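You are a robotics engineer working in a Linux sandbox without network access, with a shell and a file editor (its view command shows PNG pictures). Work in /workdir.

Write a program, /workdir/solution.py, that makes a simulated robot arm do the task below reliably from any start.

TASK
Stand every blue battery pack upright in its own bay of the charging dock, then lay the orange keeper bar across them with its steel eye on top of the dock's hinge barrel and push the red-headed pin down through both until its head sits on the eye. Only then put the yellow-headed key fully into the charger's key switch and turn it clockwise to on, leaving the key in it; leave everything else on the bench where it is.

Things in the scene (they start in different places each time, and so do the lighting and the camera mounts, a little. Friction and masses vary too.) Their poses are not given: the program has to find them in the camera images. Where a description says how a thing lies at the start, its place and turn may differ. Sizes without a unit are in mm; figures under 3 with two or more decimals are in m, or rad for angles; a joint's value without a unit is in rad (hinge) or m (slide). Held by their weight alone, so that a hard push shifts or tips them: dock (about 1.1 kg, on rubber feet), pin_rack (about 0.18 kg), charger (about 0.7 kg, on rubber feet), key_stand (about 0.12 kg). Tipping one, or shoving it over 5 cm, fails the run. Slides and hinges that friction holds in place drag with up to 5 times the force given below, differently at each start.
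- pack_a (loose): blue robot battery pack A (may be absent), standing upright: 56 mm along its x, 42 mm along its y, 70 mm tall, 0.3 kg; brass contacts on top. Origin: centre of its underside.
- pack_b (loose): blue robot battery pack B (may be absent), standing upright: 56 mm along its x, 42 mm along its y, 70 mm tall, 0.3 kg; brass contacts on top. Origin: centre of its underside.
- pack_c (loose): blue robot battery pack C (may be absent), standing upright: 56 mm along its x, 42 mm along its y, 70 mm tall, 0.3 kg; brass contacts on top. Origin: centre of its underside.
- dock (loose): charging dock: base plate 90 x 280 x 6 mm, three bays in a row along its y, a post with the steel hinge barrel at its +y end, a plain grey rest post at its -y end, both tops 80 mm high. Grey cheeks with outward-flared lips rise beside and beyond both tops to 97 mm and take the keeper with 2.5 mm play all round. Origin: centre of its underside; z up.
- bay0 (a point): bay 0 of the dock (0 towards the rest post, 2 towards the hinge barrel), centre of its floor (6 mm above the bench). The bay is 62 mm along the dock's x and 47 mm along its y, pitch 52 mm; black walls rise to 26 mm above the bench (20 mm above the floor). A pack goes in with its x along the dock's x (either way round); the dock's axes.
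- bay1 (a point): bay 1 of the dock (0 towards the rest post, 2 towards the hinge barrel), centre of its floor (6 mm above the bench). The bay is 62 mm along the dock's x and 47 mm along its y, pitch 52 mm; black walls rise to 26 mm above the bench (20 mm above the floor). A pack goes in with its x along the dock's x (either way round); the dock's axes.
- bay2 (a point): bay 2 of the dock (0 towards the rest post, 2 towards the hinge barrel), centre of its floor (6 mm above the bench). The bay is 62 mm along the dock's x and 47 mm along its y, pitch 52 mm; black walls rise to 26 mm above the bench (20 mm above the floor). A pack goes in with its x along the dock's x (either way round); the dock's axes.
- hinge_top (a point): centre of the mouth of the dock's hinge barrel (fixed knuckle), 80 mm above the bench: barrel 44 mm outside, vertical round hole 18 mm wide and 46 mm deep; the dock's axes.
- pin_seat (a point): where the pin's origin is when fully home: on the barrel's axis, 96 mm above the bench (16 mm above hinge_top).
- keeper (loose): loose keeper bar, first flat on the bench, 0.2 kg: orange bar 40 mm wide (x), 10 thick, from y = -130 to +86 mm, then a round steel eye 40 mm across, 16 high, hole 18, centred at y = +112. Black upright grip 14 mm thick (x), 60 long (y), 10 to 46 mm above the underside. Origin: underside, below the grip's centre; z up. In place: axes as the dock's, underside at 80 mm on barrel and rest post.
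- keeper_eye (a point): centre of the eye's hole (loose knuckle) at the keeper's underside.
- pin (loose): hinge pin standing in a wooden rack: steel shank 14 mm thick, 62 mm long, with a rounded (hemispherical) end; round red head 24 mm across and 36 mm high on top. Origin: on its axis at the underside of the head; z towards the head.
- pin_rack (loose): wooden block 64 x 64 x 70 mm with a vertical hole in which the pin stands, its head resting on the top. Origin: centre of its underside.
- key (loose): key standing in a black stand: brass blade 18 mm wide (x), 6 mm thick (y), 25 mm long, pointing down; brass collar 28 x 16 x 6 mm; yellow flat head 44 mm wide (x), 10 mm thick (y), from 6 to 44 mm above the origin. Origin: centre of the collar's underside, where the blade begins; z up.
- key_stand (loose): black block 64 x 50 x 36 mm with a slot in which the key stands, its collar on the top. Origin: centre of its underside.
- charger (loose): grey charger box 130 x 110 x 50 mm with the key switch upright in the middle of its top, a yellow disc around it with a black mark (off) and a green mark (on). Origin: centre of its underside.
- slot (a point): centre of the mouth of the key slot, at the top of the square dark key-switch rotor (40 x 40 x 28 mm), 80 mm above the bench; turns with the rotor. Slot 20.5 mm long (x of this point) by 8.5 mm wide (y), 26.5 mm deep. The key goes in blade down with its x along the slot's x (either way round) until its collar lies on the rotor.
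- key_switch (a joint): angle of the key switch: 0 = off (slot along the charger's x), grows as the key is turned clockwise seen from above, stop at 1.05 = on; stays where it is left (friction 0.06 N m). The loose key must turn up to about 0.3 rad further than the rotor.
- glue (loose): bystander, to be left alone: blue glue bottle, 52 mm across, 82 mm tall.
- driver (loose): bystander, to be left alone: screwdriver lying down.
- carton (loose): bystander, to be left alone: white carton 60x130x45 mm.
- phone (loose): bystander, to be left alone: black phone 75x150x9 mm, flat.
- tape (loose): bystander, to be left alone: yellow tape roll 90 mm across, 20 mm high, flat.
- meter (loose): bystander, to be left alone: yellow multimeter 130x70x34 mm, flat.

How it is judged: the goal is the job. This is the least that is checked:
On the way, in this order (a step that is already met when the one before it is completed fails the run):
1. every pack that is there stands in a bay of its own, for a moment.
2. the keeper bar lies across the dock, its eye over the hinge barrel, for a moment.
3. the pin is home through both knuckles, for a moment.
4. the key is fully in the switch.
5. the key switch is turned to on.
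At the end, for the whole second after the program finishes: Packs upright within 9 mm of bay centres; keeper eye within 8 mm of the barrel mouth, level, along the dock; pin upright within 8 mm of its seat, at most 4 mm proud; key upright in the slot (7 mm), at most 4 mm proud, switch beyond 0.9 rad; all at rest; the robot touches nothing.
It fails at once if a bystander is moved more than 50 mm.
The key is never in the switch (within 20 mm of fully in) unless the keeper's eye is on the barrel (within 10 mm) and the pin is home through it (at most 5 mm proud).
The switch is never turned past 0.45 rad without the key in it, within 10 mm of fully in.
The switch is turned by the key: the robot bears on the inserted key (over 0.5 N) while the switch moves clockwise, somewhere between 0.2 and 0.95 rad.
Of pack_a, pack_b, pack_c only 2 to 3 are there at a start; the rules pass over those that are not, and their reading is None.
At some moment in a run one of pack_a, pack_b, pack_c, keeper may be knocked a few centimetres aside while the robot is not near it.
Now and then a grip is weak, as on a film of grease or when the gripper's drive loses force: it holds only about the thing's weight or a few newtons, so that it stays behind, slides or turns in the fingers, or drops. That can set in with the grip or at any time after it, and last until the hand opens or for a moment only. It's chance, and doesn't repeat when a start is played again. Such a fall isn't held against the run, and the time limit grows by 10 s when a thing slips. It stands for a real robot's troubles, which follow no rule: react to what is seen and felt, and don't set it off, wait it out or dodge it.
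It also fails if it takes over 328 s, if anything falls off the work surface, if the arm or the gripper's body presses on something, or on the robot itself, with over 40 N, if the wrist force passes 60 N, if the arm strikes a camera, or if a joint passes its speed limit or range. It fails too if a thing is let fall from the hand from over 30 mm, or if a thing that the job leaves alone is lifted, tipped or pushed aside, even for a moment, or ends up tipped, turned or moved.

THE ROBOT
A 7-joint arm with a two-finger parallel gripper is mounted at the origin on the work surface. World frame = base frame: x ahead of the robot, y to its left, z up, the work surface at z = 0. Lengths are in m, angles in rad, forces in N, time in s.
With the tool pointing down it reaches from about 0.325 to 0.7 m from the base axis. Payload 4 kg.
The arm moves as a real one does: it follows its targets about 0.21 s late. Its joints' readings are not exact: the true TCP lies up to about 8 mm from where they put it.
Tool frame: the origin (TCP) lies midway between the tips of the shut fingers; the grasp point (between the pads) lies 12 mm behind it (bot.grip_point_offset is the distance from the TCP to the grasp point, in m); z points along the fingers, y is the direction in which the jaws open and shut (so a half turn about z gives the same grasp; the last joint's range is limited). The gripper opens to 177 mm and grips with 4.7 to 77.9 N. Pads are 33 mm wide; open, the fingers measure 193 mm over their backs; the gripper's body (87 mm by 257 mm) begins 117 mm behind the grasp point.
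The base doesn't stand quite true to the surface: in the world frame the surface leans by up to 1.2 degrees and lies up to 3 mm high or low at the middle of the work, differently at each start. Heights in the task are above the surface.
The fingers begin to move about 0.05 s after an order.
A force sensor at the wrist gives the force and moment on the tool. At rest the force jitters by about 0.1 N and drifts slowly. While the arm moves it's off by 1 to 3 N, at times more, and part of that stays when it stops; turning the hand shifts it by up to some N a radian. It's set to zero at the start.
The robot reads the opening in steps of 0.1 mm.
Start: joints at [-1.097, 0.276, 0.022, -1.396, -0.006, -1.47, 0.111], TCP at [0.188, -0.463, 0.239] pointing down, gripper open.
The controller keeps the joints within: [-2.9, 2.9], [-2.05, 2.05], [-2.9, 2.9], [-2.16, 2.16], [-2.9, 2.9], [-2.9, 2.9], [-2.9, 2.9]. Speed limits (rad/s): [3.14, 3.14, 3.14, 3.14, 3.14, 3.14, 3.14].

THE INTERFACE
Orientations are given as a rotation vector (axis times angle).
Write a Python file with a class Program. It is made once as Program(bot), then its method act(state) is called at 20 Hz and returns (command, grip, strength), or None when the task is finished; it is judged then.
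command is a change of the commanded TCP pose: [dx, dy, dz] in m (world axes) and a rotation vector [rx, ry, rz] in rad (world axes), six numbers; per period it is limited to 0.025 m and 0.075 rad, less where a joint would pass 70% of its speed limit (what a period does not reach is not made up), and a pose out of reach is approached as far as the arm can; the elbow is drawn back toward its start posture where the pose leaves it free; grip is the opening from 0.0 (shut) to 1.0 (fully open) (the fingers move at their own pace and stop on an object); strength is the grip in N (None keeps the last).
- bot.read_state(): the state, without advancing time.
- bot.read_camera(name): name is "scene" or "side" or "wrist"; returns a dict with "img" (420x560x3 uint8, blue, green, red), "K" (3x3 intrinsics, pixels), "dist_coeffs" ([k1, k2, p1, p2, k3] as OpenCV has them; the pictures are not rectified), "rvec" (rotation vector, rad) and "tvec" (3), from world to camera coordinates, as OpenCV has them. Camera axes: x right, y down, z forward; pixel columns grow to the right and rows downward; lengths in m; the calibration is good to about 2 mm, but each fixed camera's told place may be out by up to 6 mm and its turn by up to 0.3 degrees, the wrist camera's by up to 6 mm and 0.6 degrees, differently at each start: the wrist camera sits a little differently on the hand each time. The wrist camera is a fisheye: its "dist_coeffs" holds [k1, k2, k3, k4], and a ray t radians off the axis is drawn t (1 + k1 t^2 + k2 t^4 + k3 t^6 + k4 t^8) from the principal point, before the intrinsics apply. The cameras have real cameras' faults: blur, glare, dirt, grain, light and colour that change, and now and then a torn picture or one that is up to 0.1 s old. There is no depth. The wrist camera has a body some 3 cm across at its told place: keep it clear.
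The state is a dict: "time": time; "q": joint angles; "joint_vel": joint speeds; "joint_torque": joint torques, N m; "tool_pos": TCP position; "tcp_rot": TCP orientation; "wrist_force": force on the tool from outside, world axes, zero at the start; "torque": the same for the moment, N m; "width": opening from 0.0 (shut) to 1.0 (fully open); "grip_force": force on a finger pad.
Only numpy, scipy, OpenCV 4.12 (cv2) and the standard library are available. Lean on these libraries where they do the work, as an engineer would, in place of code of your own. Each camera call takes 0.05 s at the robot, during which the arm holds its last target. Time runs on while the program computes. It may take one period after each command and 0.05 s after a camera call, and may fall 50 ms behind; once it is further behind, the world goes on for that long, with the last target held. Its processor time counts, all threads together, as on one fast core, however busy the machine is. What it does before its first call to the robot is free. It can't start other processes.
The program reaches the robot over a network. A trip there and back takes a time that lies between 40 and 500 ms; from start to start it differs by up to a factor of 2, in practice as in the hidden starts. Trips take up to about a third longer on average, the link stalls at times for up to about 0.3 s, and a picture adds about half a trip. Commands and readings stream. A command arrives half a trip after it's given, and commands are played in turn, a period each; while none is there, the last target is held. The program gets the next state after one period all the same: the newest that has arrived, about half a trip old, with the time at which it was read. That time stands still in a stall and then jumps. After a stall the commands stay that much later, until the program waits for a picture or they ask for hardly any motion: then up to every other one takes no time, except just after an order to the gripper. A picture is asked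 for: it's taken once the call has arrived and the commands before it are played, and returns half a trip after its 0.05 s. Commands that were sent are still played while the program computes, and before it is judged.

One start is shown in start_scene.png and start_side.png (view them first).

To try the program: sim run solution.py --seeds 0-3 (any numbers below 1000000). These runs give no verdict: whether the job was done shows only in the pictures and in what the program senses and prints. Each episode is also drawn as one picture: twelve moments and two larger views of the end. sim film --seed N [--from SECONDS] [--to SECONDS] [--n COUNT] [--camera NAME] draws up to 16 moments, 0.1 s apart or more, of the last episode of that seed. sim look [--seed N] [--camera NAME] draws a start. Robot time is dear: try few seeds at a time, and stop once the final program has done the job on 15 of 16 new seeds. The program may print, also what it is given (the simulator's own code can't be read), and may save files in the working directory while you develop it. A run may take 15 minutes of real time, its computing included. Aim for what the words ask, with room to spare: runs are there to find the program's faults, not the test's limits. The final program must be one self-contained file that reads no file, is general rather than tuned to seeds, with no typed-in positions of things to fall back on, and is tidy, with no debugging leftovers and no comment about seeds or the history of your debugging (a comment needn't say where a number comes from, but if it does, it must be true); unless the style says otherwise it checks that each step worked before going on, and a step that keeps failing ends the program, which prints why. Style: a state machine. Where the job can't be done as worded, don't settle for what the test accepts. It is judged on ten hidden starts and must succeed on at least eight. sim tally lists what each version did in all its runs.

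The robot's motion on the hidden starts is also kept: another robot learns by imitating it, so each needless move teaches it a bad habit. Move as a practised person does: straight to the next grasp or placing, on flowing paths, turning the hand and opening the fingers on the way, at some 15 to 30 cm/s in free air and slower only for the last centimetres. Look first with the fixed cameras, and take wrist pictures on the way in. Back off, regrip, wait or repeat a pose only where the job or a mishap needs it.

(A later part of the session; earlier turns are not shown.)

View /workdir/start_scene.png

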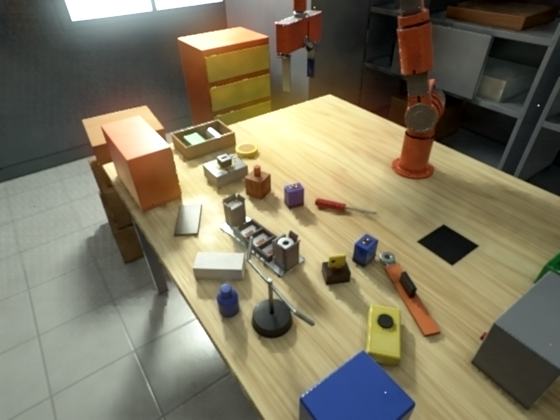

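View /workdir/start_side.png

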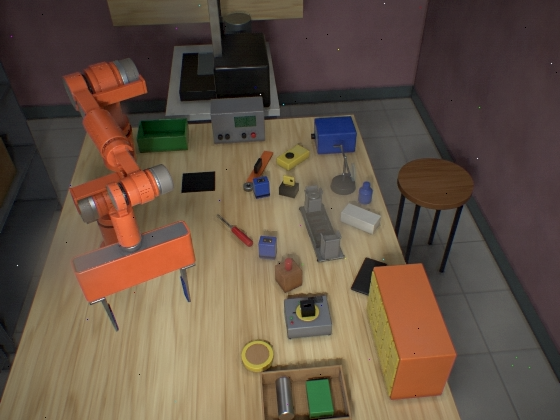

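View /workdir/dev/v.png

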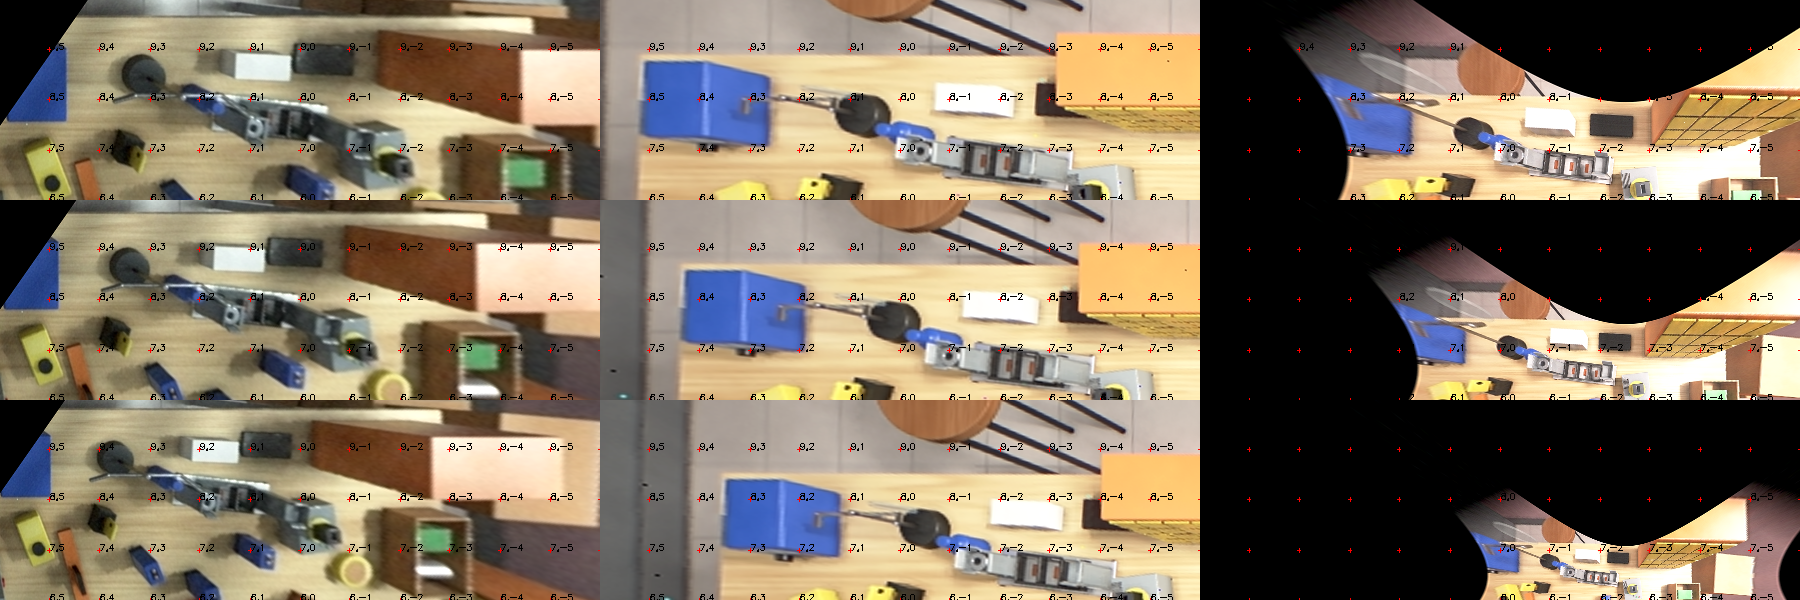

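```bash
cd /workdir/dev; cat > p4_world.py <<'EOF'


# ---------------------------------------------------------------- what is where

SCATTER = np.vstack([np.zeros(6), np.random.default_rng(0).standard_normal((1499, 6))])


def spread(shift, turn):
    """A twist's covariance from standard deviations in mm and degrees."""
    return np.diag(np.r_[np.ones(3) * shift * MM, np.ones(3) * turn * DEG] ** 2)


def turned(covariance, T):
    """A covariance given in the axes of T's parent, in T's own axes."""
    A = np.kron(np.eye(2), T[:3, :3].T)
    return A @ covariance @ A.T


def moved(T, twist):
    return T @ pose(twist[:3], twist[3:])


class Frame:
    """A pose relative to a parent frame. Its error, a twist, is part of the World's filter."""

    def __init__(self, slot, kind):
        self.slot, self.kind = slot, kind
        self.shape = SHAPES.get(kind)
        self.parent, self.local = None, np.eye(4)
        self.quality = None     # how well it fitted the last picture; None if it was out of sight

    @property
    def pose(self):
        return self.parent.pose @ self.local if self.parent else self.local


class World:
    """One Kalman filter over the things' poses, the bench's lean, the cameras' mounts and the joints' errors."""

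    SIZE = 7 + 6 * 18

    def __init__(self):
        self.P = np.zeros((self.SIZE, self.SIZE))
        self.P[:7, :7] = np.eye(7) * 0.004 ** 2
        self.joint_errors = np.zeros(7)
        self.frames, self.things, self.cameras = [], [], {}
        self.bench = self.add("bench", None, pose((0.5, 0, 0)), spread((0, 0, 3), (0.6, 0.6, 0)))
        self.hand = self.add("hand", None, np.eye(4), spread(0, 0))
        self.mount = self.links = self.joint_twists = None
        self.play = np.eye(4)

    def add(self, kind, parent, local, covariance):
        frame = Frame(slice(7 + 6 * len(self.frames), 13 + 6 * len(self.frames)), kind)
        self.frames.append(frame)
        if frame.shape:
            self.things.append(frame)
        self.reset(frame, parent, local, covariance)
        return frame

    def reset(self, frame, parent, local, covariance):
        frame.parent, frame.local = parent, local
        self.P[frame.slot] = self.P[:, frame.slot] = 0
        self.P[frame.slot, frame.slot] = covariance

    def turn_round(self, thing):
        """Swaps a thing's ends, leaving whatever stands on it in place."""
        half_turn = pose(turn=Z * np.pi)
        A = adjoint(half_turn)
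        thing.local = thing.local @ half_turn
        self.P[thing.slot] = A @ self.P[thing.slot]
        self.P[:, thing.slot] = self.P[:, thing.slot] @ A.T
        for child in self.things:
            if child.parent is thing:
                child.local = half_turn @ child.local

    def jacobian(self, frame):
        """The frame's world twist as a linear function of the filter's state."""
        J = np.zeros((6, self.SIZE))
        while frame:
            J[:, frame.slot] = adjoint(frame.pose)
            if frame is self.hand:
                J[:, :7] = self.joint_twists
            frame = frame.parent
        return J

    def arm_error(self, q):
        """The transform from the hand's pose as the robot reads it to its true pose."""
        links, axes = joint_axes(q)
        return pose(self.joint_errors @ np.cross(links, axes), self.joint_errors @ axes)

    def set_arm(self, reading, q):
        self.links, axes = joint_axes(q)
        self.joint_twists = np.c_[np.cross(self.links, axes), axes].T
        self.reset(self.hand, None, self.arm_error(q) @ reading, spread(0.8, 0.08))

    def take_in(self, picture):
        """Makes the picture's moment the present one."""
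        state = picture.state
        picture.reading = pose(state["tool_pos"], state["tcp_rot"])
        self.hand.shape = hand_shape(round(state["width"] * STROKE / MM * 2) / 2)
        if picture.name == "wrist":
            if self.mount is None:
                self.mount = inverse(picture.reading) @ picture.told
                self.cameras["wrist"] = self.add("camera", self.hand, self.mount, spread(3, 0.3))
            picture.reading = picture.told @ inverse(self.mount)
        elif picture.name not in self.cameras:
            self.cameras[picture.name] = self.add("camera", None, picture.told, spread(3.5, 0.2))
        self.set_arm(picture.reading, state["q"])
        picture.camera = self.cameras[picture.name]

    def clear_view(self, picture, things=()):
        """A mask of the pixels that neither the robot nor the given things cover."""
        height, width = picture.image.shape[:2]
        clear = np.zeros((height, width), np.float32)
        clear[2:-2, 2:-2] = 1
        to_camera = inverse(picture.camera.pose)
        body, *fingers = self.hand.shape.solids
        covers = [apply(self.hand.pose, finger.corners) for finger in fingers]
        for thing in things:
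            covers += [apply(thing.pose, solid.corners) for solid in thing.shape.solids]
        if picture.name == "wrist":
            rim = np.linspace(*body.corners[[5, 7]], 15)
            rim = picture.project(apply(to_camera @ self.hand.pose, rim))
            rim = np.vstack([(0, rim[0, 1]), rim, (width, rim[-1, 1]), (width, height), (0, height)])
            cv2.fillPoly(clear, [np.int32(rim)], 0)
        else:
            covers.append(apply(self.hand.pose, body.corners))
            chain = apply(to_camera, np.vstack([self.links[[0, 1, 3, 5]], apply(self.hand.pose, Z * -0.2)]))
            for a, b in zip(chain, chain[1:]):
                ends = np.int32(picture.project(np.array([a, b])))
                cv2.line(clear, ends[0], ends[1], 0, int(0.17 * picture.K[0, 0] / min(a[2], b[2])))
        for corners in covers:
            cv2.fillPoly(clear, [cv2.convexHull(np.int32(picture.project(apply(to_camera, corners))))], 0)
        return cv2.erode(clear, np.ones((5, 5)))

    def hidden(self, eye, points, ignore=()):
        """Which world points are hidden from the eye by the known things or the hand."""
        hidden = np.zeros(len(points), bool)
        rays = unit(points - eye)
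        for other in self.things + [self.hand]:
            if other not in ignore:
                T = other.pose
                centre = apply(T, other.shape.centre) - eye
                near = centre @ centre - (rays @ centre) ** 2 < (other.shape.size + 4 * MM) ** 2
                if near.any():
                    T, margin = inverse(T), MM * (2 if other is self.hand else 0.8)
                    hidden[near] |= other.shape.hides(apply(T, eye), apply(T, points[near]), margin)
        return hidden

    def edges(self, picture, shape, T, reach, ignore=(), limit=600):
        """The Edges of a shape at the world pose T, without those that lie in the shadow at its foot."""
        camera = picture.camera.pose
        points, tangents = shape.visible_edges(apply(inverse(T), camera[:3, 3]), limit)
        in_world = apply(T, points)
        keep = apply(inverse(self.bench.pose), in_world)[:, 2] > 2 * MM
        keep &= ~self.hidden(camera[:3, 3], in_world, ignore)
        return Edges(picture, inverse(camera) @ T, points[keep], tangents[keep], reach)

    def fit(self, picture, thing, T, doubt):
        """Fits the thing's shape to the picture near the world pose T, which is uncertain by `doubt`."""
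        pixel = max(np.linalg.norm((T - picture.camera.pose)[:3, 3]), 0.2) / picture.K[0, 0]
        scale = np.r_[np.ones(3), np.full(3, thing.shape.size)] / pixel
        doubt = doubt + np.diag((0.25 / scale) ** 2)
        variances, directions = np.linalg.eigh(doubt * np.outer(scale, scale))
        reach = np.clip(3 * np.sqrt(variances[-1]) + 3, 4, 25)
        edges = self.edges(picture, thing.shape, T, reach, [thing])
        if edges.count < 15:
            return None
        root = directions * np.sqrt(variances) / scale[:, None]
        steps = np.zeros(6)
        for width, tolerance in ((1.3, max(0.8, reach / 12)), (0.4, 0.9), (0.15, 0.7)):
            trials = steps + width * SCATTER[:1200 if reach > 7 else 200]
            steps = trials[np.argmax(edges.scores(trials @ root.T, tolerance) - 0.004 * dot(trials, trials))]
        return edges.fit(root @ steps, doubt)

    def measure(self, picture, thing):
        """Corrects the filter by how the thing shows in the picture, provided that it fits."""
        J = adjoint(inverse(thing.pose)) @ (self.jacobian(thing) - self.jacobian(picture.camera))
        fit = self.fit(picture, thing, thing.pose, J @ self.P @ J.T)
        thing.quality = fit and fit.quality
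        if fit and fit.quality > 0.5:
            gain = self.P @ J.T @ np.linalg.inv(np.eye(6) + fit.information @ fit.doubt)
            self.P -= gain @ fit.information @ J @ self.P
            self.P = (self.P + self.P.T) / 2
            error = gain @ fit.evidence
            self.joint_errors += error[:7]
            self.hand.local = pose(*np.split(self.joint_twists @ error[:7], 2)) @ self.hand.local
            for frame in self.frames:
                frame.local = moved(frame.local, error[frame.slot])
        return thing.quality

    def hole_contrast(self, picture, thing, y):
        """How much darker the spot at height 80 on the thing's y axis is than the ring around it."""
        points = apply(thing.pose, np.array(circle(30, 80, y=y, sides=12) + circle(7, 80, y=y, sides=6)) * MM)
        camera = picture.camera.pose
        pixels = picture.project(apply(inverse(camera), points))
        if not picture.contains(pixels).all() or self.hidden(camera[:3, 3], points, [thing]).any():
            return 0.2
        light = sample(picture.colours, pixels[None])[0, :, 0]
        return (np.percentile(light[:12], 35) - np.median(light[12:])) / (light.mean() + 10)
EOF
python3 - <<'EOF'
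s=open('p1_geom.py').read()
s=s.replace('''"""Edge points, their tangents and whether they lie on a silhouette."""''','''"""Points on the edges that show from the eye, and their tangents."""''').replace(", rim[keep][seen]","")
s=s.replace("from functools","from collections import Counter, namedtuple\nfrom functools").replace("X, Y, Z = np.eye(3)","X, Y, Z = np.eye(3)\nSTROKE = 177 * MM\nPERIOD = 0.05")
open('p1_geom.py','w').write(s)
s=open('p3_view.py').read()
s=s.replace("tangents, rim, reach","tangents, reach").replace('''        self.points, self.pixels, self.normal, self.rim = points[keep], at, normal, rim[keep]
''','''        self.pixels, self.normal = at, normal
''').replace("np.cross(self.points, shift)","np.cross(points[keep], shift)").replace("        self.pixel_size = MM / np.median(np.abs(scale[keep]))\n","")
s=s.replace('''        self.state = state
''','''        self.state = state
        self.camera = self.reading = None
''')
s=s.replace('''class Edges:''','''Fit = namedtuple("Fit", "twist doubt information evidence quality")


class Edges:''')
i=s.index("    def fit(")
s=s[:i]+'''    def fit(self, twist, doubt):
        """Refines the twist. A seventh unknown takes up the way bright areas bleed into dark ones."""
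        prior = np.zeros((7, 7))
        prior[:6, :6], prior[6, 6] = np.linalg.inv(doubt), 1 / 0.25 ** 2
        estimate, rows = np.r_[twist, 0.0], np.arange(self.count)
        for tolerance in (1.2, 0.9, 0.7, 0.55, 0.5):
            miss = self.peak_at - (self.gain @ estimate[:6])[:, None] - self.brightening * estimate[6]
            match = self.peak * self.strength / (1 + (miss / (2 * tolerance)) ** 2) ** 3
            best = match.argmax(1)
            weight = match[rows, best] / 0.6 ** 2
            A = np.c_[self.gain, self.brightening[rows, best]]
            H, b = (A.T * weight) @ A, (A.T * weight) @ self.peak_at[rows, best]
            estimate = np.linalg.solve(H + prior, b)
        # The quality is the share of points matched among the edges that run the worst way.
        matched = (np.abs(miss[rows, best]) < 1.0) & (match[rows, best] > 0)
        slack = 4 * np.eye(2)
        quality = eigvalsh(self.normal[matched].T @ self.normal[matched] + slack * matched.mean(),
                           self.normal.T @ self.normal + slack)[0]
        bleed = H[:6, 6] / (H[6, 6] + prior[6, 6])
        return Fit(estimate[:6], doubt, H[:6, :6] - np.outer(bleed, H[6, :6]), b[:6] - bleed * b[6], quality)
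'''
s=s.replace("self.contrast","contrast")
s=s.replace('''slope = (profile[:, 2:] - profile[:, :-2]) / 3
''','''slope = (profile[:, 2:] - profile[:, :-2]) / 3
        steepness = np.sqrt(dot(slope, slope))
''').replace("np.linalg.norm(slope, axis=2)","steepness")
s=s.replace("sample(picture.colours, line + d * along[:, None], cv2.INTER_CUBIC) for d in (-1.2, 0, 1.2))","sample(picture.colours, line + d * along[:, None], method) for d in (-1.2, 0, 1.2))")
s=s.replace("        profile = sum(","        method = cv2.INTER_CUBIC if reach < 12 else cv2.INTER_LINEAR\n        profile = sum(")
open('p3_view.py','w').write(s)
s=open('p1_geom.py').read().replace("from scipy.spatial import","from scipy.linalg import eigvalsh\nfrom scipy.spatial import")
open('p1_geom.py','w').write(s)
s=open('p5_find.py').read()
s=s.replace("def __init__(self, world, pictures, centre=None, radius=None):","def __init__(self, world, pictures, centre=None, radius=None, ignore=()):")
s=s.replace("        self.world, self.pictures = world, pictures\n","        self.world, self.pictures, self.ignore = world, pictures, ignore\n")
s=s.replace("        self.layers, self.lookups = {}, {}\n",'''        known = [thing for thing in world.things if thing not in ignore]
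        self.clear = [world.clear_view(picture, known) for picture in pictures]
        self.layers, self.lookups = {}, {}
''')
s=s.replace("inverse(picture.camera)","inverse(picture.camera.pose)").replace("T - picture.camera)","T - picture.camera.pose)")
s=s.replace("(at, sample(picture.clear, at)) for picture, at in zip(self.pictures, pixels)","(at, sample(clear, at)) for clear, at in zip(self.clear, pixels)")
s=s.replace("tolerance, ignore):","tolerance):").replace("reach, ignore, 60","reach, self.ignore, 60").replace(", ignore=()):\n        \"\"\"","):\n        \"\"\"").replace("1.0, ignore)","1.0)").replace("0.7, ignore)","0.7)").replace("yaws, ignore)","yaws)").replace("4, ignore)","4)")
open('p5_find.py','w').write(s)
EOF
cat > p6_arm.py <<'EOF'


# ---------------------------------------------------------------- moving

SPEED, CLIMB, TURN_RATE = 0.26, 0.2, 1.3
HEADROOM = 14 * MM          # kept above whatever is passed over
CLUTTER = 40 * MM           # the low bystanders reach about this high
WRIST_RANGE = 2.6


def hand_yaw(T):
    """The hand's turn about the vertical, read from the jaws' direction."""
    return np.arctan2(T[0, 1], -T[1, 1])


def wrist_angle(T):
    """Roughly the last joint's angle with the hand at the pose T."""
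    x, y = T[:2, 3]
    return wrap(np.arctan2(y, x) + 0.053 / np.hypot(x, y) - hand_yaw(T))


def hand_turn(start, goal):
    """The turn about the vertical from one pose to another that keeps the last joint in its range."""
    swing = wrap(np.arctan2(goal[1, 3], goal[0, 3]) - np.arctan2(start[1, 3], start[0, 3]))
    rough = swing - wrist_angle(goal) + wrist_angle(start)
    return rough + wrap(hand_yaw(goal) - hand_yaw(start) - rough)


def eased(seconds, ramp_periods=9):
    """Progress from 0 to 1, one value a period, that would take `seconds` at full speed."""
    steps = np.convolve(np.ones(max(1, int(np.ceil(seconds / PERIOD)))), np.hanning(ramp_periods + 2)[1:-1])
    return np.cumsum(steps) / steps.sum()


class Line:
    """The straight way from one pose to another."""

    def __init__(self, start, goal):
        self.start, self.shift = start, (goal - start)[:3, 3]
        self.turn = hand_turn(start, goal)
        self.tilt = rotvec(start[:3, :3].T @ rot(-Z * self.turn) @ goal[:3, :3])
        self.turn_time = max(np.hypot(self.turn, np.linalg.norm(self.tilt)) / TURN_RATE,
                             abs(wrist_angle(goal) - wrist_angle(start)) / 1.7)

    def at(self, u, height=None):
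        T = pose(self.start[:3, 3] + u * self.shift, Z * u * self.turn)
        T[:3, :3] = T[:3, :3] @ self.start[:3, :3] @ rot(u * self.tilt)
        if height is not None:
            T[2, 3] = height
        return T


class Terrain:
    """The heights of the known things over the bench, widened by a margin."""

    CELL, CORNER, CELLS = 4 * MM, np.array([-0.1, -0.8]), (260, 400)

    def __init__(self, world, ignore=(), margin=12 * MM):
        self.bench = inverse(world.bench.pose)
        heights = np.zeros(self.CELLS, np.float32)
        solids = [apply(thing.pose, solid.corners) for thing in world.things if thing not in ignore
                  for solid in thing.shape.solids]
        for top, corners in sorted(((self.height(c).max(), c) for c in solids), key=lambda solid: solid[0]):
            cv2.fillConvexPoly(heights, cv2.convexHull(np.int32(self.cells(corners)[:, ::-1])), float(top) + 2 * MM)
        size = 2 * round(margin / self.CELL) + 1
        self.heights = cv2.dilate(heights, cv2.getStructuringElement(cv2.MORPH_ELLIPSE, (size, size)))

    def height(self, points):
        return apply(self.bench, points)[..., 2]

    def cells(self, points):
        return np.clip(np.rint((points[..., :2] - self.CORNER) / self.CELL), 0, np.array(self.CELLS) - 1).astype(int)

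    def gap(self, points, floor=0.0):
        """The least clearance of world points above the terrain."""
        i, j = self.cells(points).T
        return (self.height(points) - np.maximum(self.heights[i, j], floor)).min()


def underside(opening):
    """Points on the lower side of the fingers and the gripper's body, in the tool frame."""
    fingers = [(x, side * (opening / 2 + y), z) for side in (-1, 1) for x in (-0.0165, 0, 0.0165)
               for y, z in ((0, 0), (0.008, 0), (0.014, -0.06))]
    body = [(x, y, -0.129) for x in np.linspace(-0.044, 0.044, 4) for y in np.linspace(-0.129, 0.129, 11)]
    return np.array(fingers + body)


def plan_arc(start, goal, terrain, outline):
    """Poses, one a period, on an arc that carries the outline's points just clear of the terrain."""
    line = Line(start, goal)
    z0, z1 = start[2, 3], goal[2, 3]
    sweep = np.linalg.norm(line.shift[:2]) + abs(line.turn) * 0.1 + 1e-6
    us = np.linspace(0, 1, 41)
    floors = np.minimum(CLUTTER, 10 * MM + np.minimum(us, 1 - us) * sweep)
    needed = np.array([z0 + HEADROOM - terrain.gap(apply(line.at(u, z0), outline), floor)
                       for u, floor in zip(us, floors)])
    needed = maximum_filter1d(needed, 3)
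    top = max(z0, z1, needed.max())
    across = eased(max(np.linalg.norm(line.shift[:2]) / SPEED, line.turn_time))

    def delayed(progress, delay, length):
        return np.r_[np.zeros(delay), progress, np.ones(length)][:length]

    def is_clear(u, z, near_end):
        return np.all((z >= np.interp(u, us, needed) - 1e-4) | (near_end * sweep < 2 * MM))

    # Leave sideways as early, and rise and sink as gradually, as the terrain allows.
    rise = (top - z0) / CLIMB
    for wait in range(200):
        up = eased(rise)
        u = delayed(across, wait, wait + len(across))
        if is_clear(u, z0 + (top - z0) * delayed(up, 0, len(u)), u):
            break
    for seconds in np.linspace(max(rise, 0.6 * len(u) * PERIOD), rise, 5) if top == z1 else []:
        up = eased(seconds)
        if is_clear(u, z0 + (top - z0) * delayed(up, 0, len(u)), u):
            break
    sink = (top - z1) / CLIMB
    options = [(seconds, 2) for seconds in np.linspace(max(sink, 0.6 * len(across) * PERIOD), sink, 5)]
    for seconds, extra in options + [(sink, extra) for extra in range(3, 200)]:
        down = eased(seconds)
        length = max(wait + len(across) + extra, len(down), len(up))
        u = delayed(across, wait, length)
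        z = z0 + (top - z0) * delayed(up, 0, length) - (top - z1) * delayed(down, length - len(down), length)
        if is_clear(u, z, np.minimum(u, 1 - u)):
            break
    return [line.at(*point) for point in zip(u, z)]


class Arm:
    """Turns true hand poses into commands. Its moves are generators that yield one command a period."""

    def __init__(self, world):
        self.world = world
        self.state = None
        self.sent = self.aim = None     # the commanded pose, as the robot reads it and as it truly is
        self.play = np.eye(4)
        self.opening, self.strength = STROKE, 20.0
        self.held = None                # the width of what the fingers hold

    @property
    def reading(self):
        return pose(self.state["tool_pos"], self.state["tcp_rot"])

    @property
    def error(self):
        return self.play @ self.world.arm_error(self.state["q"])

    @property
    def pose(self):
        return self.error @ self.reading

    @property
    def width(self):
        return self.state["width"] * STROKE

    @property
    def force(self):
        return np.asarray(self.state["wrist_force"])

    @property
    def dropped(self):
        return self.held is not None and self.width < self.held - 4 * MM

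    def take_stock(self, picture=None):
        """With the arm at rest: starts afresh from where it is, as the last wrist picture tells it."""
        if picture:
            self.play = self.world.hand.pose @ inverse(self.world.arm_error(picture.state["q"]) @ picture.reading)
        self.sent, self.aim = self.reading, self.pose

    def step(self, aim=None):
        """The command that heads for the pose, or that stays."""
        command = np.zeros(6)
        if aim is not None:
            self.aim = aim
            target = inverse(self.error) @ aim
            command = np.r_[(target - self.sent)[:3, 3], rotvec(target[:3, :3] @ self.sent[:3, :3].T)]
            command /= max(1, np.linalg.norm(command[:3]) / 0.024, np.linalg.norm(command[3:]) / 0.074)
            self.sent = pose(self.sent[:3, 3] + command[:3], rotvec(rot(command[3:]) @ self.sent[:3, :3]))
        return command, float(np.clip(self.opening / STROKE, 0, 1)), self.strength

    def wait(self, periods):
        for _ in range(periods):
            yield self.step()

    def follow(self, path, opening=None, open_from=0):
        """Follows the poses; brakes and returns False if the load is lost on the way."""
        position, pace = 0.0, 1.0
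        while position < len(path) and pace > 0:
            if opening is not None and position >= open_from:
                self.opening = opening
            if pace < 1 or self.dropped:
                pace = round(pace - 0.2, 1)
            position += pace
            index = min(max(position - 1, 0), len(path) - 1)
            before = path[int(index)]
            yield self.step(Line(before, path[int(np.ceil(index))]).at(index % 1) if index % 1 else before)
        return pace == 1

    def glide(self, goal, speed=0.12):
        """A short straight move, any sideways part of which is over before the rest."""
        line = Line(self.aim, goal)
        z0 = self.aim[2, 3]
        across = eased(max(np.linalg.norm(line.shift[:2]) / speed, line.turn_time), 6)
        along = eased(abs(line.shift[2]) / speed, 8)
        length = max(len(along), len(across) + (4 if line.shift[2] < -10 * MM else 0))
        across = np.r_[across, np.ones(length - len(across))]
        along = np.r_[np.zeros(length - len(along)), along]
        return (yield from self.follow([line.at(u, z0 + v * line.shift[2]) for u, v in zip(across, along)]))

    def close(self, strength):
        """Shuts the fingers and waits until they have come to rest."""
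        self.opening, self.strength = 0.0, strength
        widths = [self.width]
        while len(widths) < 40:
            yield self.step()
            widths.append(self.width)
            if len(widths) > 4 and widths[0] - widths[-1] > 2 * MM and widths[-3] - widths[-1] < 0.3 * MM \
                    and (self.state["grip_force"] > 0.6 * strength or len(widths) > 16):
                break

    def open(self, opening):
        """Orders the fingers open and gives them the time to let go."""
        self.opening, self.held = opening, None
        yield from self.wait(5)

    def lower(self, seat, rims, limit, overtravel):
        """Lowers the load onto its seat, slowly past the rims (heights above the seat) it might catch on.

        Stops when the load meets more than `limit` newtons. Returns the height above the seat it got to.
        """
        up = self.world.bench.pose[:3, 2]
        height = (self.aim - seat)[:3, 3] @ up
        line = Line(pose(-up * height) @ self.aim, seat)
        across = list(eased(max(np.linalg.norm(line.shift) / 0.04, 2 * line.turn_time), 5))
        slow = [(rim - 6 * MM, rim + 1.5 * MM) for rim in (*rims, 0)]
        rest, give, speed, settle, pressed, clock = self.force, np.zeros(3), 0.0, 9, 0, []
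        while settle and not self.dropped:
            push = self.force - rest
            pressed = pressed + 1 if push @ up > limit else 0
            if pressed > 1 or push @ up > 2 * limit:
                break
            if height > rims[0] + 3 * MM:
                rest = rest + 0.2 * push
            sideways = push - up * (push @ up)
            give += 0.03 * MM * unit(sideways) * max(np.linalg.norm(sideways) - 4, 0)
            ahead = [max(height - high, 0) for low, high in slow if height > low]
            allowed = min(0.07, np.sqrt(0.015 ** 2 + 2 * 0.2 * min(ahead, default=0)))
            clock.append(self.state["time"])
            stalled = len(clock) > 2 and clock[-1] == clock[-3]
            waiting = stalled or (len(across) > 1 and height < rims[0] + 4 * MM)
            speed = 0.0 if waiting else min(allowed, speed + 0.015)
            height = max(height - speed * PERIOD, -overtravel)
            settle -= height <= -overtravel
            yield self.step(pose(up * height + give) @ line.at(across.pop(0) if len(across) > 1 else 1.0))
        reached = (self.pose - seat)[:3, 3] @ up
        if pressed:
            yield self.step(pose(up * max(reached - height, 0)) @ self.aim)
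        return reached
EOF
sed -i 's/^from scipy.spatial import ConvexHull/from scipy.ndimage import maximum_filter1d\nfrom scipy.spatial import ConvexHull/' p1_geom.py
cat > p7_job.py <<'EOF'


# ---------------------------------------------------------------- the job

Handling = namedtuple("Handling", "jaw_axis width tip_height top strength rims limit overtravel")
HANDLING = {    # lengths in mm, in the thing's frame or above its seat; forces in N
    "pack": Handling(X, 56, 30, 70, 25, (20,), 6, 1.5),
    "keeper": Handling(X, 14, 15, 46, 35, (17,), 6, 2),
    "pin": Handling(X, 24, 10, 36, 20, (62, 55, 46), 12, 4),
    "key": Handling(Y, 10, 11, 44, 35, (25,), 8, 3),
}
SWITCH_ON = 1.05
KEY_PLAY = 0.14
ON_BENCH = spread((6, 6, 0.1), (0.05, 0.05, 4))
ATTEMPTS = 6


class Failure(Exception):
    pass


def grips(kind):
    """The hand poses, in a thing's frame, that take it from above."""
    handling = HANDLING[kind]
    down = np.eye(4)
    down[:3, :3] = np.c_[np.cross(handling.jaw_axis, -Z), handling.jaw_axis, -Z]
    down[2, 3] = handling.tip_height * MM
    return [pose(turn=Z * turn) @ down for turn in np.arange(0, 360, 15 if kind == "pin" else 180) * DEG]


def lean(T):
    """The angle between T's z axis and its parent's."""
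    return np.arccos(np.clip(T[2, 2], -1, 1))


class Program:
    """A state machine. Each state is a generator that yields commands and returns the next state."""

    def __init__(self, bot):
        self.bot = bot
        self.world = World()
        self.arm = Arm(self.world)
        self.packs, self.parts = [], {}
        self.hinge_evidence = 0.0
        self.thing = self.grip = self.seat = None
        self.attempts = Counter()
        self.machine = self.run()

    def act(self, state):
        self.arm.state = state
        return next(self.machine, None)

    def run(self):
        state = self.survey
        try:
            while state:
                self.attempts[state.__name__, self.thing] += 1
                if self.thing and state != self.choose and self.attempts[state.__name__, self.thing] > ATTEMPTS:
                    raise Failure(f"the step '{state.__name__}' keeps failing for the {self.thing.kind}")
                state = yield from state()
        except Failure as failure:
            print("Giving up:", failure)

    def note(self, text):
        print(f"{self.arm.state['time']:6.1f} s  {text}")

    # ---- seeing

    def photograph(self, name):
        shot = self.bot.read_camera(name)
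        self.arm.state = self.bot.read_state()
        picture = Picture(name, shot, self.arm.state)
        self.world.take_in(picture)
        return picture

    def admit(self, look, T, pictures):
        """Adds a newly found thing, with what stands in it, and returns the topmost."""
        parent = self.world.bench
        for kind, local in LOOKS[look].members:
            if parent is self.world.bench:
                parent = self.world.add(kind, parent, T, ON_BENCH)
            else:
                play = spread((0.2, 0.2, 0.2), (0.1, 0.1, 1)) if kind == "rotor" else spread((1, 1, 0.2), (0.5, 0.5, 3))
                parent = self.world.add(kind, parent, local, play)
            self.parts[kind] = parent
            for picture in pictures:
                self.world.measure(picture, parent)
        return parent

    def find_packs(self, finder, least_colour):
        """Admits the packs among the blue things that are not known yet."""
        for score, _, T in finder.candidates(LOOKS["pack"], 6, least_colour):
            bottle_score, bottle = finder.match(LOOKS["glue"], T[:2, 3], [0])
            if score > max(0.5, bottle_score + 0.07):
                self.packs.append(self.admit("pack", T, finder.pictures))
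                finder.exclude(self.packs[-1])
            elif bottle_score > 0.54 and "glue" not in self.parts:
                finder.exclude(self.admit("glue", bottle, finder.pictures))
            if len(self.packs) == 3:
                break

    def check_dock_ends(self, picture):
        """The dock's ends are told apart by the hole in the hinge barrel."""
        dock = self.parts["dock"]
        if self.parts["keeper"].parent is self.world.bench:
            here, there = (self.world.hole_contrast(picture, dock, y) for y in (HINGE_Y, -HINGE_Y))
            self.hinge_evidence += here - there
            if self.hinge_evidence < 0:
                self.world.turn_round(dock)
                self.hinge_evidence *= -1

    def look(self, settle=4):
        """Lets the arm settle, takes a wrist picture and updates everything near enough to judge."""
        yield from self.arm.wait(settle)
        world, picture = self.world, self.photograph("wrist")
        if self.arm.held is None and abs(self.arm.width - self.arm.opening) < MM:
            world.measure(picture, world.hand)
        for thing in world.things:
            x, y, z = apply(inverse(picture.camera.pose) @ thing.pose, thing.shape.centre)
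            thing.quality = None
            if thing is not self.unsure and np.hypot(x, y) < min(1.2 * z, 0.35):
                world.measure(picture, thing)
        self.check_dock_ends(picture)
        self.arm.take_stock(picture)
        return picture

    unsure = None

    def relocate(self, thing, pictures, radius):
        """Searches the bench around a loose thing that is not where it was thought to be."""
        finder = Finder(self.world, pictures, thing.pose[:3, 3], radius, [thing])
        score, T = finder.best(LOOKS[thing.kind])
        if score < 0.5:
            return False
        self.world.reset(thing, self.world.bench, T, spread((3, 3, 0.1), (0.05, 0.05, 3)))
        for picture in pictures:
            self.world.measure(picture, thing)
        return True

    # ---- judging

    def seats(self, thing):
        """Where the thing belongs: (frame, pose in that frame) for each free place and way round."""
        dock = self.parts["dock"]
        if thing.kind == "pack":
            others = [pack for pack in self.packs if pack is not thing and pack.parent is dock]
            free = [y for y in BAY_Y if all(abs(pack.local[1, 3] - y * MM) > 26 * MM for pack in others)]
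            return [(dock, pose((0, y * MM, 6 * MM), Z * turn)) for y in free for turn in (0, np.pi)]
        if thing.kind == "keeper":
            return [(dock, pose((0, 0, 80 * MM)))]
        if thing.kind == "pin":
            return [(dock, pose((0, HINGE_Y * MM, 96 * MM), Z * turn)) for turn in np.arange(0, 360, 15) * DEG]
        return [(self.parts["rotor"], pose(turn=Z * turn)) for turn in (0, np.pi)]

    def seat_at(self, thing, T):
        """The seat that the thing is in when at the world pose T, if any."""
        for frame, seat in self.seats(thing):
            off = inverse(frame.pose @ seat) @ T
            if np.linalg.norm(off[:2, 3]) < 6 * MM and abs(off[2, 3]) < 3.5 * MM and lean(off) < 6 * DEG \
                    and abs(heading(off)) < 15 * DEG:
                return frame, seat

    def is_placed(self, thing):
        return thing.parent in (self.parts["dock"], self.parts["rotor"])

    @property
    def switch_angle(self):
        return -heading(self.parts["rotor"].local)

    # ---- planning

    def raised(self, T, height):
        return pose(self.world.bench.pose[:3, 2] * height) @ T

    def pick_plan(self, thing):
        """The grip and the seat that need the least moving and keep the wrist in range."""
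        handling = HANDLING[thing.kind]
        terrain = Terrain(self.world, [thing], 4 * MM)
        fingers = underside((handling.width + 24) * MM)
        seats = self.seats(thing)
        if thing.kind == "pack" and len(seats) == 6:
            seats = seats[2:4]      # the middle bay has the most room around it for a first approach
        plans = []
        for grip in grips(thing.kind):
            at = thing.pose @ grip
            crowding = 5.0 * (terrain.gap(apply(at, fingers)) < 3 * MM)
            for seat in seats:
                to = seat[0].pose @ seat[1] @ grip
                angles = [wrist_angle(at), wrist_angle(to), wrist_angle(to) + 1.3 * (thing.kind == "key")]
                cost = crowding + 100 * max(np.abs(angles).max() - WRIST_RANGE, 0)
                for a, b in ((self.arm.aim, at), (at, to)):
                    turning = abs(wrist_angle(a) - wrist_angle(b) - np.arctan2(np.cross(a[:3, 3], b[:3, 3])[2], a[:2, 3] @ b[:2, 3]) * -1)
                    turning /= TURN_RATE
                    cost += max(np.linalg.norm((a - b)[:2, 3]) / SPEED, turning) + 0.3 * turning
                plans.append((cost + 0.1 * abs(angles[1]), grip, seat))
        return min(plans, key=lambda plan: plan[0])[1:]

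    def travel(self, goal, opening=None):
        """Moves on an arc to the goal, setting the fingers once they are clear."""
        arm, load = self.arm, [thing for thing in self.world.things if thing.parent is self.world.hand]
        outline = underside(arm.width)
        for thing in load:
            outline = np.vstack([outline, apply(thing.local, thing.shape.points[:200])])
        terrain = Terrain(self.world, load)
        if opening is None:
            return (yield from arm.follow(plan_arc(arm.aim, goal, terrain, outline)))
        both = np.vstack([underside(width) for width in np.linspace(arm.width, opening, 3)])
        path = plan_arc(arm.aim, goal, terrain, both)
        clear = next((i for i, T in enumerate(path) if terrain.gap(apply(T, both)) > 5 * MM), len(path) - 5)
        return (yield from arm.follow(path, opening, clear + 3))

    # ---- states

    def survey(self):
        """Finds everything with the fixed cameras and calibrates the wrist camera on the fingers."""
        world = self.world
        wrist = self.photograph("wrist")
        world.measure(wrist, world.hand)
        pictures = [self.photograph("side"), self.photograph("scene")]
        finder = Finder(world, pictures)
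        for look in ("charger", "dock", "keeper", "pin", "key"):
            score, T = finder.best(LOOKS[look])
            if score < 0.3:
                raise Failure(f"the {look} is not to be seen")
            thing = self.admit(look, T, pictures)
            finder.exclude(thing if thing.parent is world.bench else thing.parent)
        self.find_packs(finder, 0.2)
        if not self.packs:
            raise Failure("no pack is to be seen")
        for picture in pictures:
            self.check_dock_ends(picture)
        self.arm.take_stock()
        yield self.arm.step()
        return self.choose

    def choose(self):
        """Picks the first thing, in the job's order, that is not in its place."""
        yield from ()
        packs = sorted(self.packs, key=lambda pack: np.linalg.norm((pack.pose - self.arm.aim)[:2, 3]))
        todo = [thing for thing in packs + [self.parts[kind] for kind in ("keeper", "pin", "key")]
                if not self.is_placed(thing)]
        if not todo and self.switch_angle > SWITCH_ON - 0.1:
            return self.finish
        self.thing = todo[0] if todo else self.parts["key"]
        return self.approach

    def approach(self):
        """Goes to just above the thing and makes sure of where it is."""
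        thing, handling = self.thing, HANDLING[self.thing.kind]
        self.grip, self.seat = self.pick_plan(thing)
        hover = self.raised(thing.pose @ self.grip, (handling.top - handling.tip_height + 20) * MM)
        yield from self.travel(hover, (handling.width + 24) * MM)
        picture = yield from self.look()
        if (thing.quality or 0) < 0.6:
            self.note(f"the {thing.kind} is not where it was")
            if thing.kind not in ("pack", "keeper") or not self.relocate(thing, [picture], 0.1):
                return self.search
            self.grip, self.seat = self.pick_plan(thing)
        if thing.kind == "pack" and len(self.packs) < 3:
            self.find_packs(Finder(self.world, [picture]), 0.5)
        off = inverse(self.arm.aim) @ thing.pose @ self.grip
        if np.linalg.norm(off[:2, 3]) > 30 * MM or abs(heading(off)) > 30 * DEG:
            return self.approach
        return self.grasp

    def grasp(self):
        """Takes the thing and checks that the fingers stop at its width."""
        arm, world, thing, handling = self.arm, self.world, self.thing, HANDLING[self.thing.kind]
        goal = thing.pose @ self.grip
        if np.linalg.norm((goal - arm.aim)[:2, 3]) > 7 * MM or abs(hand_turn(arm.aim, goal)) > 10 * DEG:
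            yield from arm.glide(self.raised(goal, (handling.top - handling.tip_height + 8) * MM))
        yield from arm.glide(goal)
        yield from arm.close(handling.strength)
        if abs(arm.width - handling.width * MM) > 3 * MM:
            self.note(f"the fingers missed the {thing.kind}")
            yield from arm.open((handling.width + 24) * MM)
            return self.approach
        arm.held = arm.width
        if self.is_placed(thing):
            return self.turn
        # The jaws centre the thing and square it up; along the pads it stays where it stood.
        local = inverse(self.grip)
        local[[0, 2], 3] = (inverse(arm.pose) @ thing.pose)[[0, 2], 3]
        self.origin = thing.parent, thing.local
        world.reset(thing, world.hand, local, turned(spread((0.7, 0.3, 0.7), (0.3, 0.7, 0.3)), local))
        return self.carry

    def destination(self):
        """The hand pose that puts the held thing on its seat."""
        frame, seat = self.seat
        return frame.pose @ seat @ inverse(self.thing.local)

    def carry(self):
        """Brings the thing to just above its seat."""
        hover = self.raised(self.destination(), (HANDLING[self.thing.kind].rims[0] + 16) * MM)
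        arrived = yield from self.travel(hover)
        return self.align if arrived else self.search

    def align(self):
        """Sees the seat from close by, and how the thing sits in the fingers."""
        world, thing = self.world, self.thing
        self.unsure = thing
        picture = yield from self.look()
        self.unsure = None
        if self.arm.dropped:
            return self.search
        loose = turned(spread((3, 0.3, 5), (0.3, 5, 0.3)), thing.local)
        fit = world.fit(picture, thing, thing.pose, loose)
        self.debug("inhand", fit)
        world.measure(picture, thing)
        return self.insert

    def insert(self):
        """Lowers the thing into place, backing off if it catches."""
        arm, thing, handling = self.arm, self.thing, HANDLING[self.thing.kind]
        height = yield from arm.lower(self.destination(), np.array(handling.rims) * MM, handling.limit,
                                      handling.overtravel * MM)
        self.debug("reached", height)
        if arm.dropped:
            return self.search
        if height > 3.5 * MM:
            self.note(f"the {thing.kind} caught {height / MM:.0f} mm above its seat")
            yield from arm.glide(self.raised(self.destination(), (handling.rims[0] + 12) * MM), 0.08)
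            return self.align
        frame, seat = self.seat
        self.world.reset(thing, frame, seat, spread((1, 1, 0.3), (0.3, 0.3, 1.5)))
        return self.turn if thing.kind == "key" else self.release

    def turn(self):
        """Turns the key clockwise until the switch is at its stop."""
        arm, rotor = self.arm, self.parts["rotor"]
        axis, start = rotor.pose, arm.aim
        angle = SWITCH_ON + KEY_PLAY - self.switch_angle + 0.03
        yield from arm.follow([axis @ pose(turn=-Z * angle * u) @ inverse(axis) @ start for u in eased(angle / 0.8, 12)])
        self.world.reset(rotor, rotor.parent, pose((0, 0, 80 * MM), -Z * SWITCH_ON), spread(0.2, (0.1, 0.1, 6)))
        self.world.reset(self.thing, rotor, self.thing.local @ pose(turn=-Z * KEY_PLAY), spread((1, 1, 0.3), (1, 1, 5)))
        yield from arm.wait(6)
        return self.release

    def release(self):
        """Lets go and checks that the thing stays in its seat."""
        arm, thing = self.arm, self.thing
        yield from arm.open((HANDLING[thing.kind].width + 16) * MM)
        self.unsure = thing
        picture = yield from self.look(0)
        self.unsure = None
        fit = self.world.fit(picture, thing, thing.pose, spread((2, 2, 3), 2))
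        self.debug("placed", fit)
        self.world.measure(picture, thing)
        self.note(f"the {thing.kind} is in place")
        return self.choose

    def search(self):
        yield from self.arm.wait(10)
        self.photograph("wrist"); self.photograph("side"); self.photograph("scene")
        raise Failure("lost")

    def finish(self):
        """Draws the hand clear of the key."""
        yield from self.arm.glide(self.raised(self.arm.aim, 60 * MM), CLIMB)
        yield from self.arm.wait(6)
        self.note(f"done; the switch is at {self.switch_angle:.2f} rad")

    def debug(self, *a): pass
EOF
python3 - <<'EOF'
s=open('p5_find.py').read()
s=s.replace("def proposals(self, look, count):","def proposals(self, look, count, least):").replace("max(0.15, 0.4","max(least, 0.4").replace("def candidates(self, look, count):","def candidates(self, look, count, least=0.15):").replace("self.proposals(look, count)","self.proposals(look, count, least)")
open('p5_find.py','w').write(s)
EOF
cat > viz.py <<'EOF'

def overlay(w,p,f=3,things=None):
    im=cv2.resize(p.image,None,fx=f,fy=f,interpolation=cv2.INTER_CUBIC)
    for t in (things or w.things+[w.hand]):
        e=w.edges(p,t.shape,t.pose,3,[t],2000)
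        if e.count<8: continue
        ok=(e.peak&(np.abs(e.peak_at)<1)).any(1)
        for u,o in zip(e.pixels,ok): cv2.circle(im,tuple(np.int32(np.round((u*f+(f-1)/2)*8))),5,(0,255,0) if o else (255,0,255),-1,shift=3)
    return im
EOF
cat > tail.py <<'EOF'

import pickle as _pk, time as _tm, traceback as _tb
np.set_printoptions(precision=2, suppress=True, linewidth=200)
_Base=Program
class Program(_Base):
    def __init__(s,bot):
        s.log=[]; s.pics=[]; s.lines=[]; s.where=''
        super().__init__(bot)
    def out(s,*a): s.lines.append('%6.1f '%s.arm.state['time']+' '.join(map(str,a)))
    def note(s,t): s.out('NOTE',t); super().note(t)
    def act(s,st):
        try: c=super().act(st)
        except Exception: print(_tb.format_exc()); c=None
        g=s.machine.gi_yieldfrom; n=g.gi_code.co_name if g else ''
        if n!=s.where: s.where=n; s.out('>>',n,s.thing.kind if s.thing else '','w=%.1f'%(s.arm.width/MM))
        s.log.append(dict(st,where=n,cmd=c,sent=s.arm.sent,aim=s.arm.aim,kind=s.thing.kind if s.thing else ''))
        if c is None:
            tag=str(_tm.time_ns()); print('TAG',tag)
            _pk.dump(dict(log=s.log,pics=s.pics,lines=s.lines),open('/workdir/dev/runs/%s.pkl'%tag,'wb'))
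        return c
    def snap(s):
        if s.pics and s.last.camera: s.pics[-1]['after']=dict(cam=s.last.camera.pose,hand=s.world.hand.pose,bench=s.world.bench.pose,things=[(t.kind,t.pose,t.quality) for t in s.world.things])
    def photograph(s,name):
        s.snap()
        p=s.last=super().photograph(name)
        s.pics.append(dict(name=name,img=p.image,K=p.K,dist=p.distortion,told=p.told,state=p.state,where=s.where))
        return p
    def look(s,*a,**k):
        p=yield from super().look(*a,**k)
        s.out('look#%d'%(len(s.pics)-1),' '.join('%s:%.2f'%(t.kind,t.quality) for t in [s.world.hand]+s.world.things if t.quality is not None),'play',(s.arm.play@p.reading-p.reading)[:3,3]/MM,'creep',(s.arm.reading-p.reading)[:3,3]/MM)
        return p
    def debug(s,k,v=None):
        if isinstance(v,Fit): v='%s %s q%.2f'%(v.twist[:3]/MM,v.twist[3:]/DEG,v.quality)
        s.out(k,v)
_step=Arm.step
EOF
python3 - <<'EOF'
s=open('tail.py').read()
s=s.replace("        s.snap()\n        p=s.last","        p=s.last").replace("        g=s.machine","        if getattr(s,'fresh',0): s.snap(); s.fresh=0\n        g=s.machine").replace("        return p\n    def look","        s.fresh=1\n        return p\n    def look").replace("_step=Arm.step\n","")
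open('tail.py','w').write(s)
EOF
mkdir -p runs; cat > go.sh <<'EOF'
#!/bin/bash
cd /workdir/dev; cat p[1-9]_*.py > core.py; cat core.py tail.py > run.py
cd /workdir; sim run dev/run.py --seeds $1 > dev/last.txt 2>&1
python3 - <<'PY'
import re,os
t=open('/workdir/dev/last.txt').read()
for blk in re.split(r'(?m)^(?=seed \d+:)',t):
    m=re.match(r'seed (\d+):',blk); g=re.search(r'TAG (\d+)',blk)
    if m and g: os.rename('/workdir/dev/runs/%s.pkl'%g.group(1),'/workdir/dev/runs/r%s.pkl'%m.group(1))
print(re.sub(r' *TAG \d+\n','',t))
PY
EOF
chmod +x go.sh
cat > rep.py <<'EOF'
# rep.py seed [pic indices] : print the trace, draw overlays
from lib import *
exec(open('core.py').read())
d=pickle.load(open('runs/r%s.pkl'%sys.argv[1],'rb'))
if len(sys.argv)==2: print('\n'.join(d['lines'])); sys.exit()
exec(open('viz.py').read())
ims=[]
for i in map(int,sys.argv[2:]):
    r=d['pics'][i]; T=inverse(r['told']); p=Picture(r['name'],dict(img=r['img'],K=r['K'],dist_coeffs=r['dist'],tvec=T[:3,3],rvec=rotvec(T[:3,:3])),r['state'])
    w=World(); w.take_in(p); a=r.get('after')
    if a:
        p.camera.parent=None; p.camera.local=a['cam']; w.hand.local=a['hand']; w.bench.local=a['bench']
        for k,T,q in a['things']: w.add(k,None,T,np.eye(6))
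    im=overlay(w,p,3); im=im[240:900,540:1200] if p.name=='wrist' else im[400:1060,500:1160]
    cv2.putText(im,'#%d %s %.1f'%(i,r['where'],r['state']['time']),(5,20),0,.7,(255,0,0),2); ims.append(im)
while len(ims)%3: ims.append(ims[0]*0)
cv2.imwrite('v.png',np.vstack([np.hstack(ims[i:i+3]) for i in range(0,len(ims),3)]))
EOF
cat > dry.py <<'EOF'
# offline smoke test: survey on stored starts, then the first moves with a perfect arm
from lib import *
import time
exec(''.join(open(f).read() for f in sorted(glob.glob('p[1-9]_*.py'))))
for f in sorted(glob.glob('data/s0*.pkl'))[:int(sys.argv[1])]:
    P=pickle.load(open(f,'rb'))['pics']
    class Bot:
        def read_camera(s,n): return [c for m,c,_ in P if m==n][0]
        def read_state(s): return P[0][2]
    pr=Program(Bot()); t0=time.time(); pr.act(P[0][2]); t1=time.time(); pr.act(P[0][2]); t2=time.time(); pr.act(P[0][2]); t3=time.time()
    print(f[-7:-4],'%.2f %.3f %.4f'%(t1-t0,t2-t1,t3-t2),len(pr.packs),'glue' in pr.parts,round(heading(pr.parts['dock'].pose)/DEG),round(pr.hinge_evidence,2),' '.join('%s:%.2f'%(t.kind[:3],t.quality or 0) for t in [pr.world.hand]+pr.world.things))
EOF
export OPENBLAS_NUM_THREADS=1; python3 dry.py 24
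```

```text
001 1.63 0.020 0.0008 3 False 6 1.94 han:0.94 cha:0.80 rot:0.65 doc:0.68 kee:0.73 rac:0.72 pin:0.92 sta:0.43 key:0.71 pac:0.75 pac:0.71 pac:0.76
002 1.87 0.020 0.0010 2 False -6 1.74 han:0.98 cha:0.89 rot:0.84 doc:0.70 kee:0.79 rac:0.73 pin:0.66 sta:0.78 key:0.76 pac:0.76 pac:0.71
003 1.56 0.019 0.0008 3 False 1 1.89 han:1.00 cha:0.83 rot:0.81 doc:0.71 kee:0.90 rac:0.70 pin:0.84 sta:0.89 key:0.68 pac:0.80 pac:0.74 pac:0.80
004 2.07 0.019 0.0008 2 True -6 1.91 han:0.98 cha:0.86 rot:0.84 doc:0.71 kee:0.86 rac:0.75 pin:1.00 sta:0.47 key:0.73 pac:0.80 pac:0.70 glu:0.59
005 2.42 0.019 0.0008 2 False -3 2.23 han:0.50 cha:0.87 rot:0.90 doc:0.76 kee:0.88 rac:0.84 pin:0.96 sta:0.79 key:0.67 pac:0.74 pac:0.85
006 2.02 0.018 0.0009 2 True -2 1.13 han:0.98 cha:0.75 rot:0.76 doc:0.75 kee:0.85 rac:0.89 pin:0.76 sta:0.88 key:0.75 glu:0.75 pac:0.82 pac:0.67
007 1.92 0.020 0.0008 2 True 6 2.25 han:1.00 cha:0.85 rot:0.79 doc:0.68 kee:0.72 rac:0.78 pin:0.62 sta:0.92 key:0.71 pac:0.76 pac:0.86 glu:0.67
008 1.64 0.016 0.0009 3 False 4 1.15 han:0.99 cha:0.88 rot:0.86 doc:0.71 kee:0.76 rac:0.66 pin:0.82 sta:0.32 key:0.65 pac:0.70 pac:0.75 pac:0.74
009 1.53 0.018 0.0009 3 False 4 1.77 han:1.00 cha:0.75 rot:0.80 doc:0.71 kee:0.79 rac:0.69 pin:0.89 sta:0.80 key:0.70 pac:0.71 pac:0.98 pac:0.80
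010 1.99 0.019 0.0010 2 True -5 1.95 han:0.96 cha:0.78 rot:0.82 doc:0.75 kee:0.80 rac:0.95 pin:0.94 sta:0.71 key:0.58 glu:0.61 pac:0.71 pac:0.81
011 1.70 0.019 0.0008 3 False 3 2.21 han:0.94 cha:0.88 rot:0.78 doc:0.74 kee:0.92 rac:0.84 pin:0.90 sta:0.51 key:0.75 pac:0.86 pac:0.74 pac:0.76
012 1.95 0.018 0.0008 2 True 5 1.7 han:0.98 cha:0.82 rot:0.89 doc:0.75 kee:0.79 rac:0.76 pin:0.95 sta:0.75 key:0.83 glu:0.55 pac:0.69 pac:0.89
013 1.88 0.031 0.0012 3 False -3 2.01 han:0.99 cha:0.89 rot:0.92 doc:0.71 kee:0.82 rac:0.84 pin:0.94 sta:0.89 key:0.90 pac:0.68 pac:0.95 pac:0.72
014 2.45 0.023 0.0009 2 True 5 2.02 han:0.98 cha:0.76 rot:0.80 doc:0.67 kee:0.82 rac:0.84 pin:0.87 sta:0.80 key:0.79 pac:0.76 pac:0.79 glu:0.68
015 2.92 0.033 0.0015 2 True 180 0.45 han:0.87 cha:0.90 rot:0.82 doc:0.36 kee:0.85 rac:0.84 pin:0.97 sta:0.81 key:0.77 pac:0.84 glu:0.55 pac:0.74
016 2.76 0.035 0.0017 3 False -2 1.48 han:0.93 cha:0.83 rot:0.80 doc:0.57 kee:0.78 rac:0.64 pin:0.86 sta:0.69 key:0.75 pac:0.71 pac:0.76 pac:0.74
017 4.27 0.037 0.0015 2 True -2 1.56 han:0.98 cha:0.81 rot:0.80 doc:0.73 kee:0.82 rac:0.80 pin:0.97 sta:0.63 key:0.85 pac:0.80 pac:0.79 glu:0.55
018 4.95 0.028 0.0009 3 True -6 2.26 han:0.93 cha:0.67 rot:0.80 doc:0.73 kee:0.83 rac:0.73 pin:0.96 sta:0.78 key:0.83 pac:0.72 pac:0.75 glu:0.71 pac:0.71
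019 2.80 0.021 0.0010 2 True -6 1.67 han:0.99 cha:0.83 rot:0.84 doc:0.72 kee:0.80 rac:0.80 pin:1.00 sta:0.64 key:0.69 pac:0.79 pac:0.70 glu:0.55
020 2.11 0.024 0.0009 3 False 0 1.85 han:1.00 cha:0.73 rot:0.81 doc:0.68 kee:0.92 rac:0.76 pin:0.76 sta:0.85 key:0.57 pac:0.75 pac:0.72 pac:0.62
021 3.36 0.022 0.0012 3 False -6 0.77 han:1.00 cha:0.61 rot:0.58 doc:0.66 kee:0.73 rac:0.68 pin:0.85 sta:0.63 key:0.64 pac:0.70 pac:0.85 pac:0.70
022 1.88 0.022 0.0010 3 False 2 1.58 han:0.98 cha:0.76 rot:0.79 doc:0.72 kee:0.83 rac:0.77 pin:0.94 sta:0.70 key:0.65 pac:0.77 pac:0.72 pac:0.68
023 1.83 0.021 0.0009 3 False -5 1.92 han:0.94 cha:0.88 rot:0.91 doc:0.73 kee:0.83 rac:0.75 pin:0.93 sta:0.55 key:0.55 pac:0.84 pac:0.68 pac:0.74
024 1.84 0.025 0.0011 3 False 0 1.8 han:0.58 cha:0.85 rot:0.84 doc:0.75 kee:0.82 rac:0.92 pin:0.74 sta:0.87 key:0.73 pac:0.78 pac:0.68 pac:0.85
```

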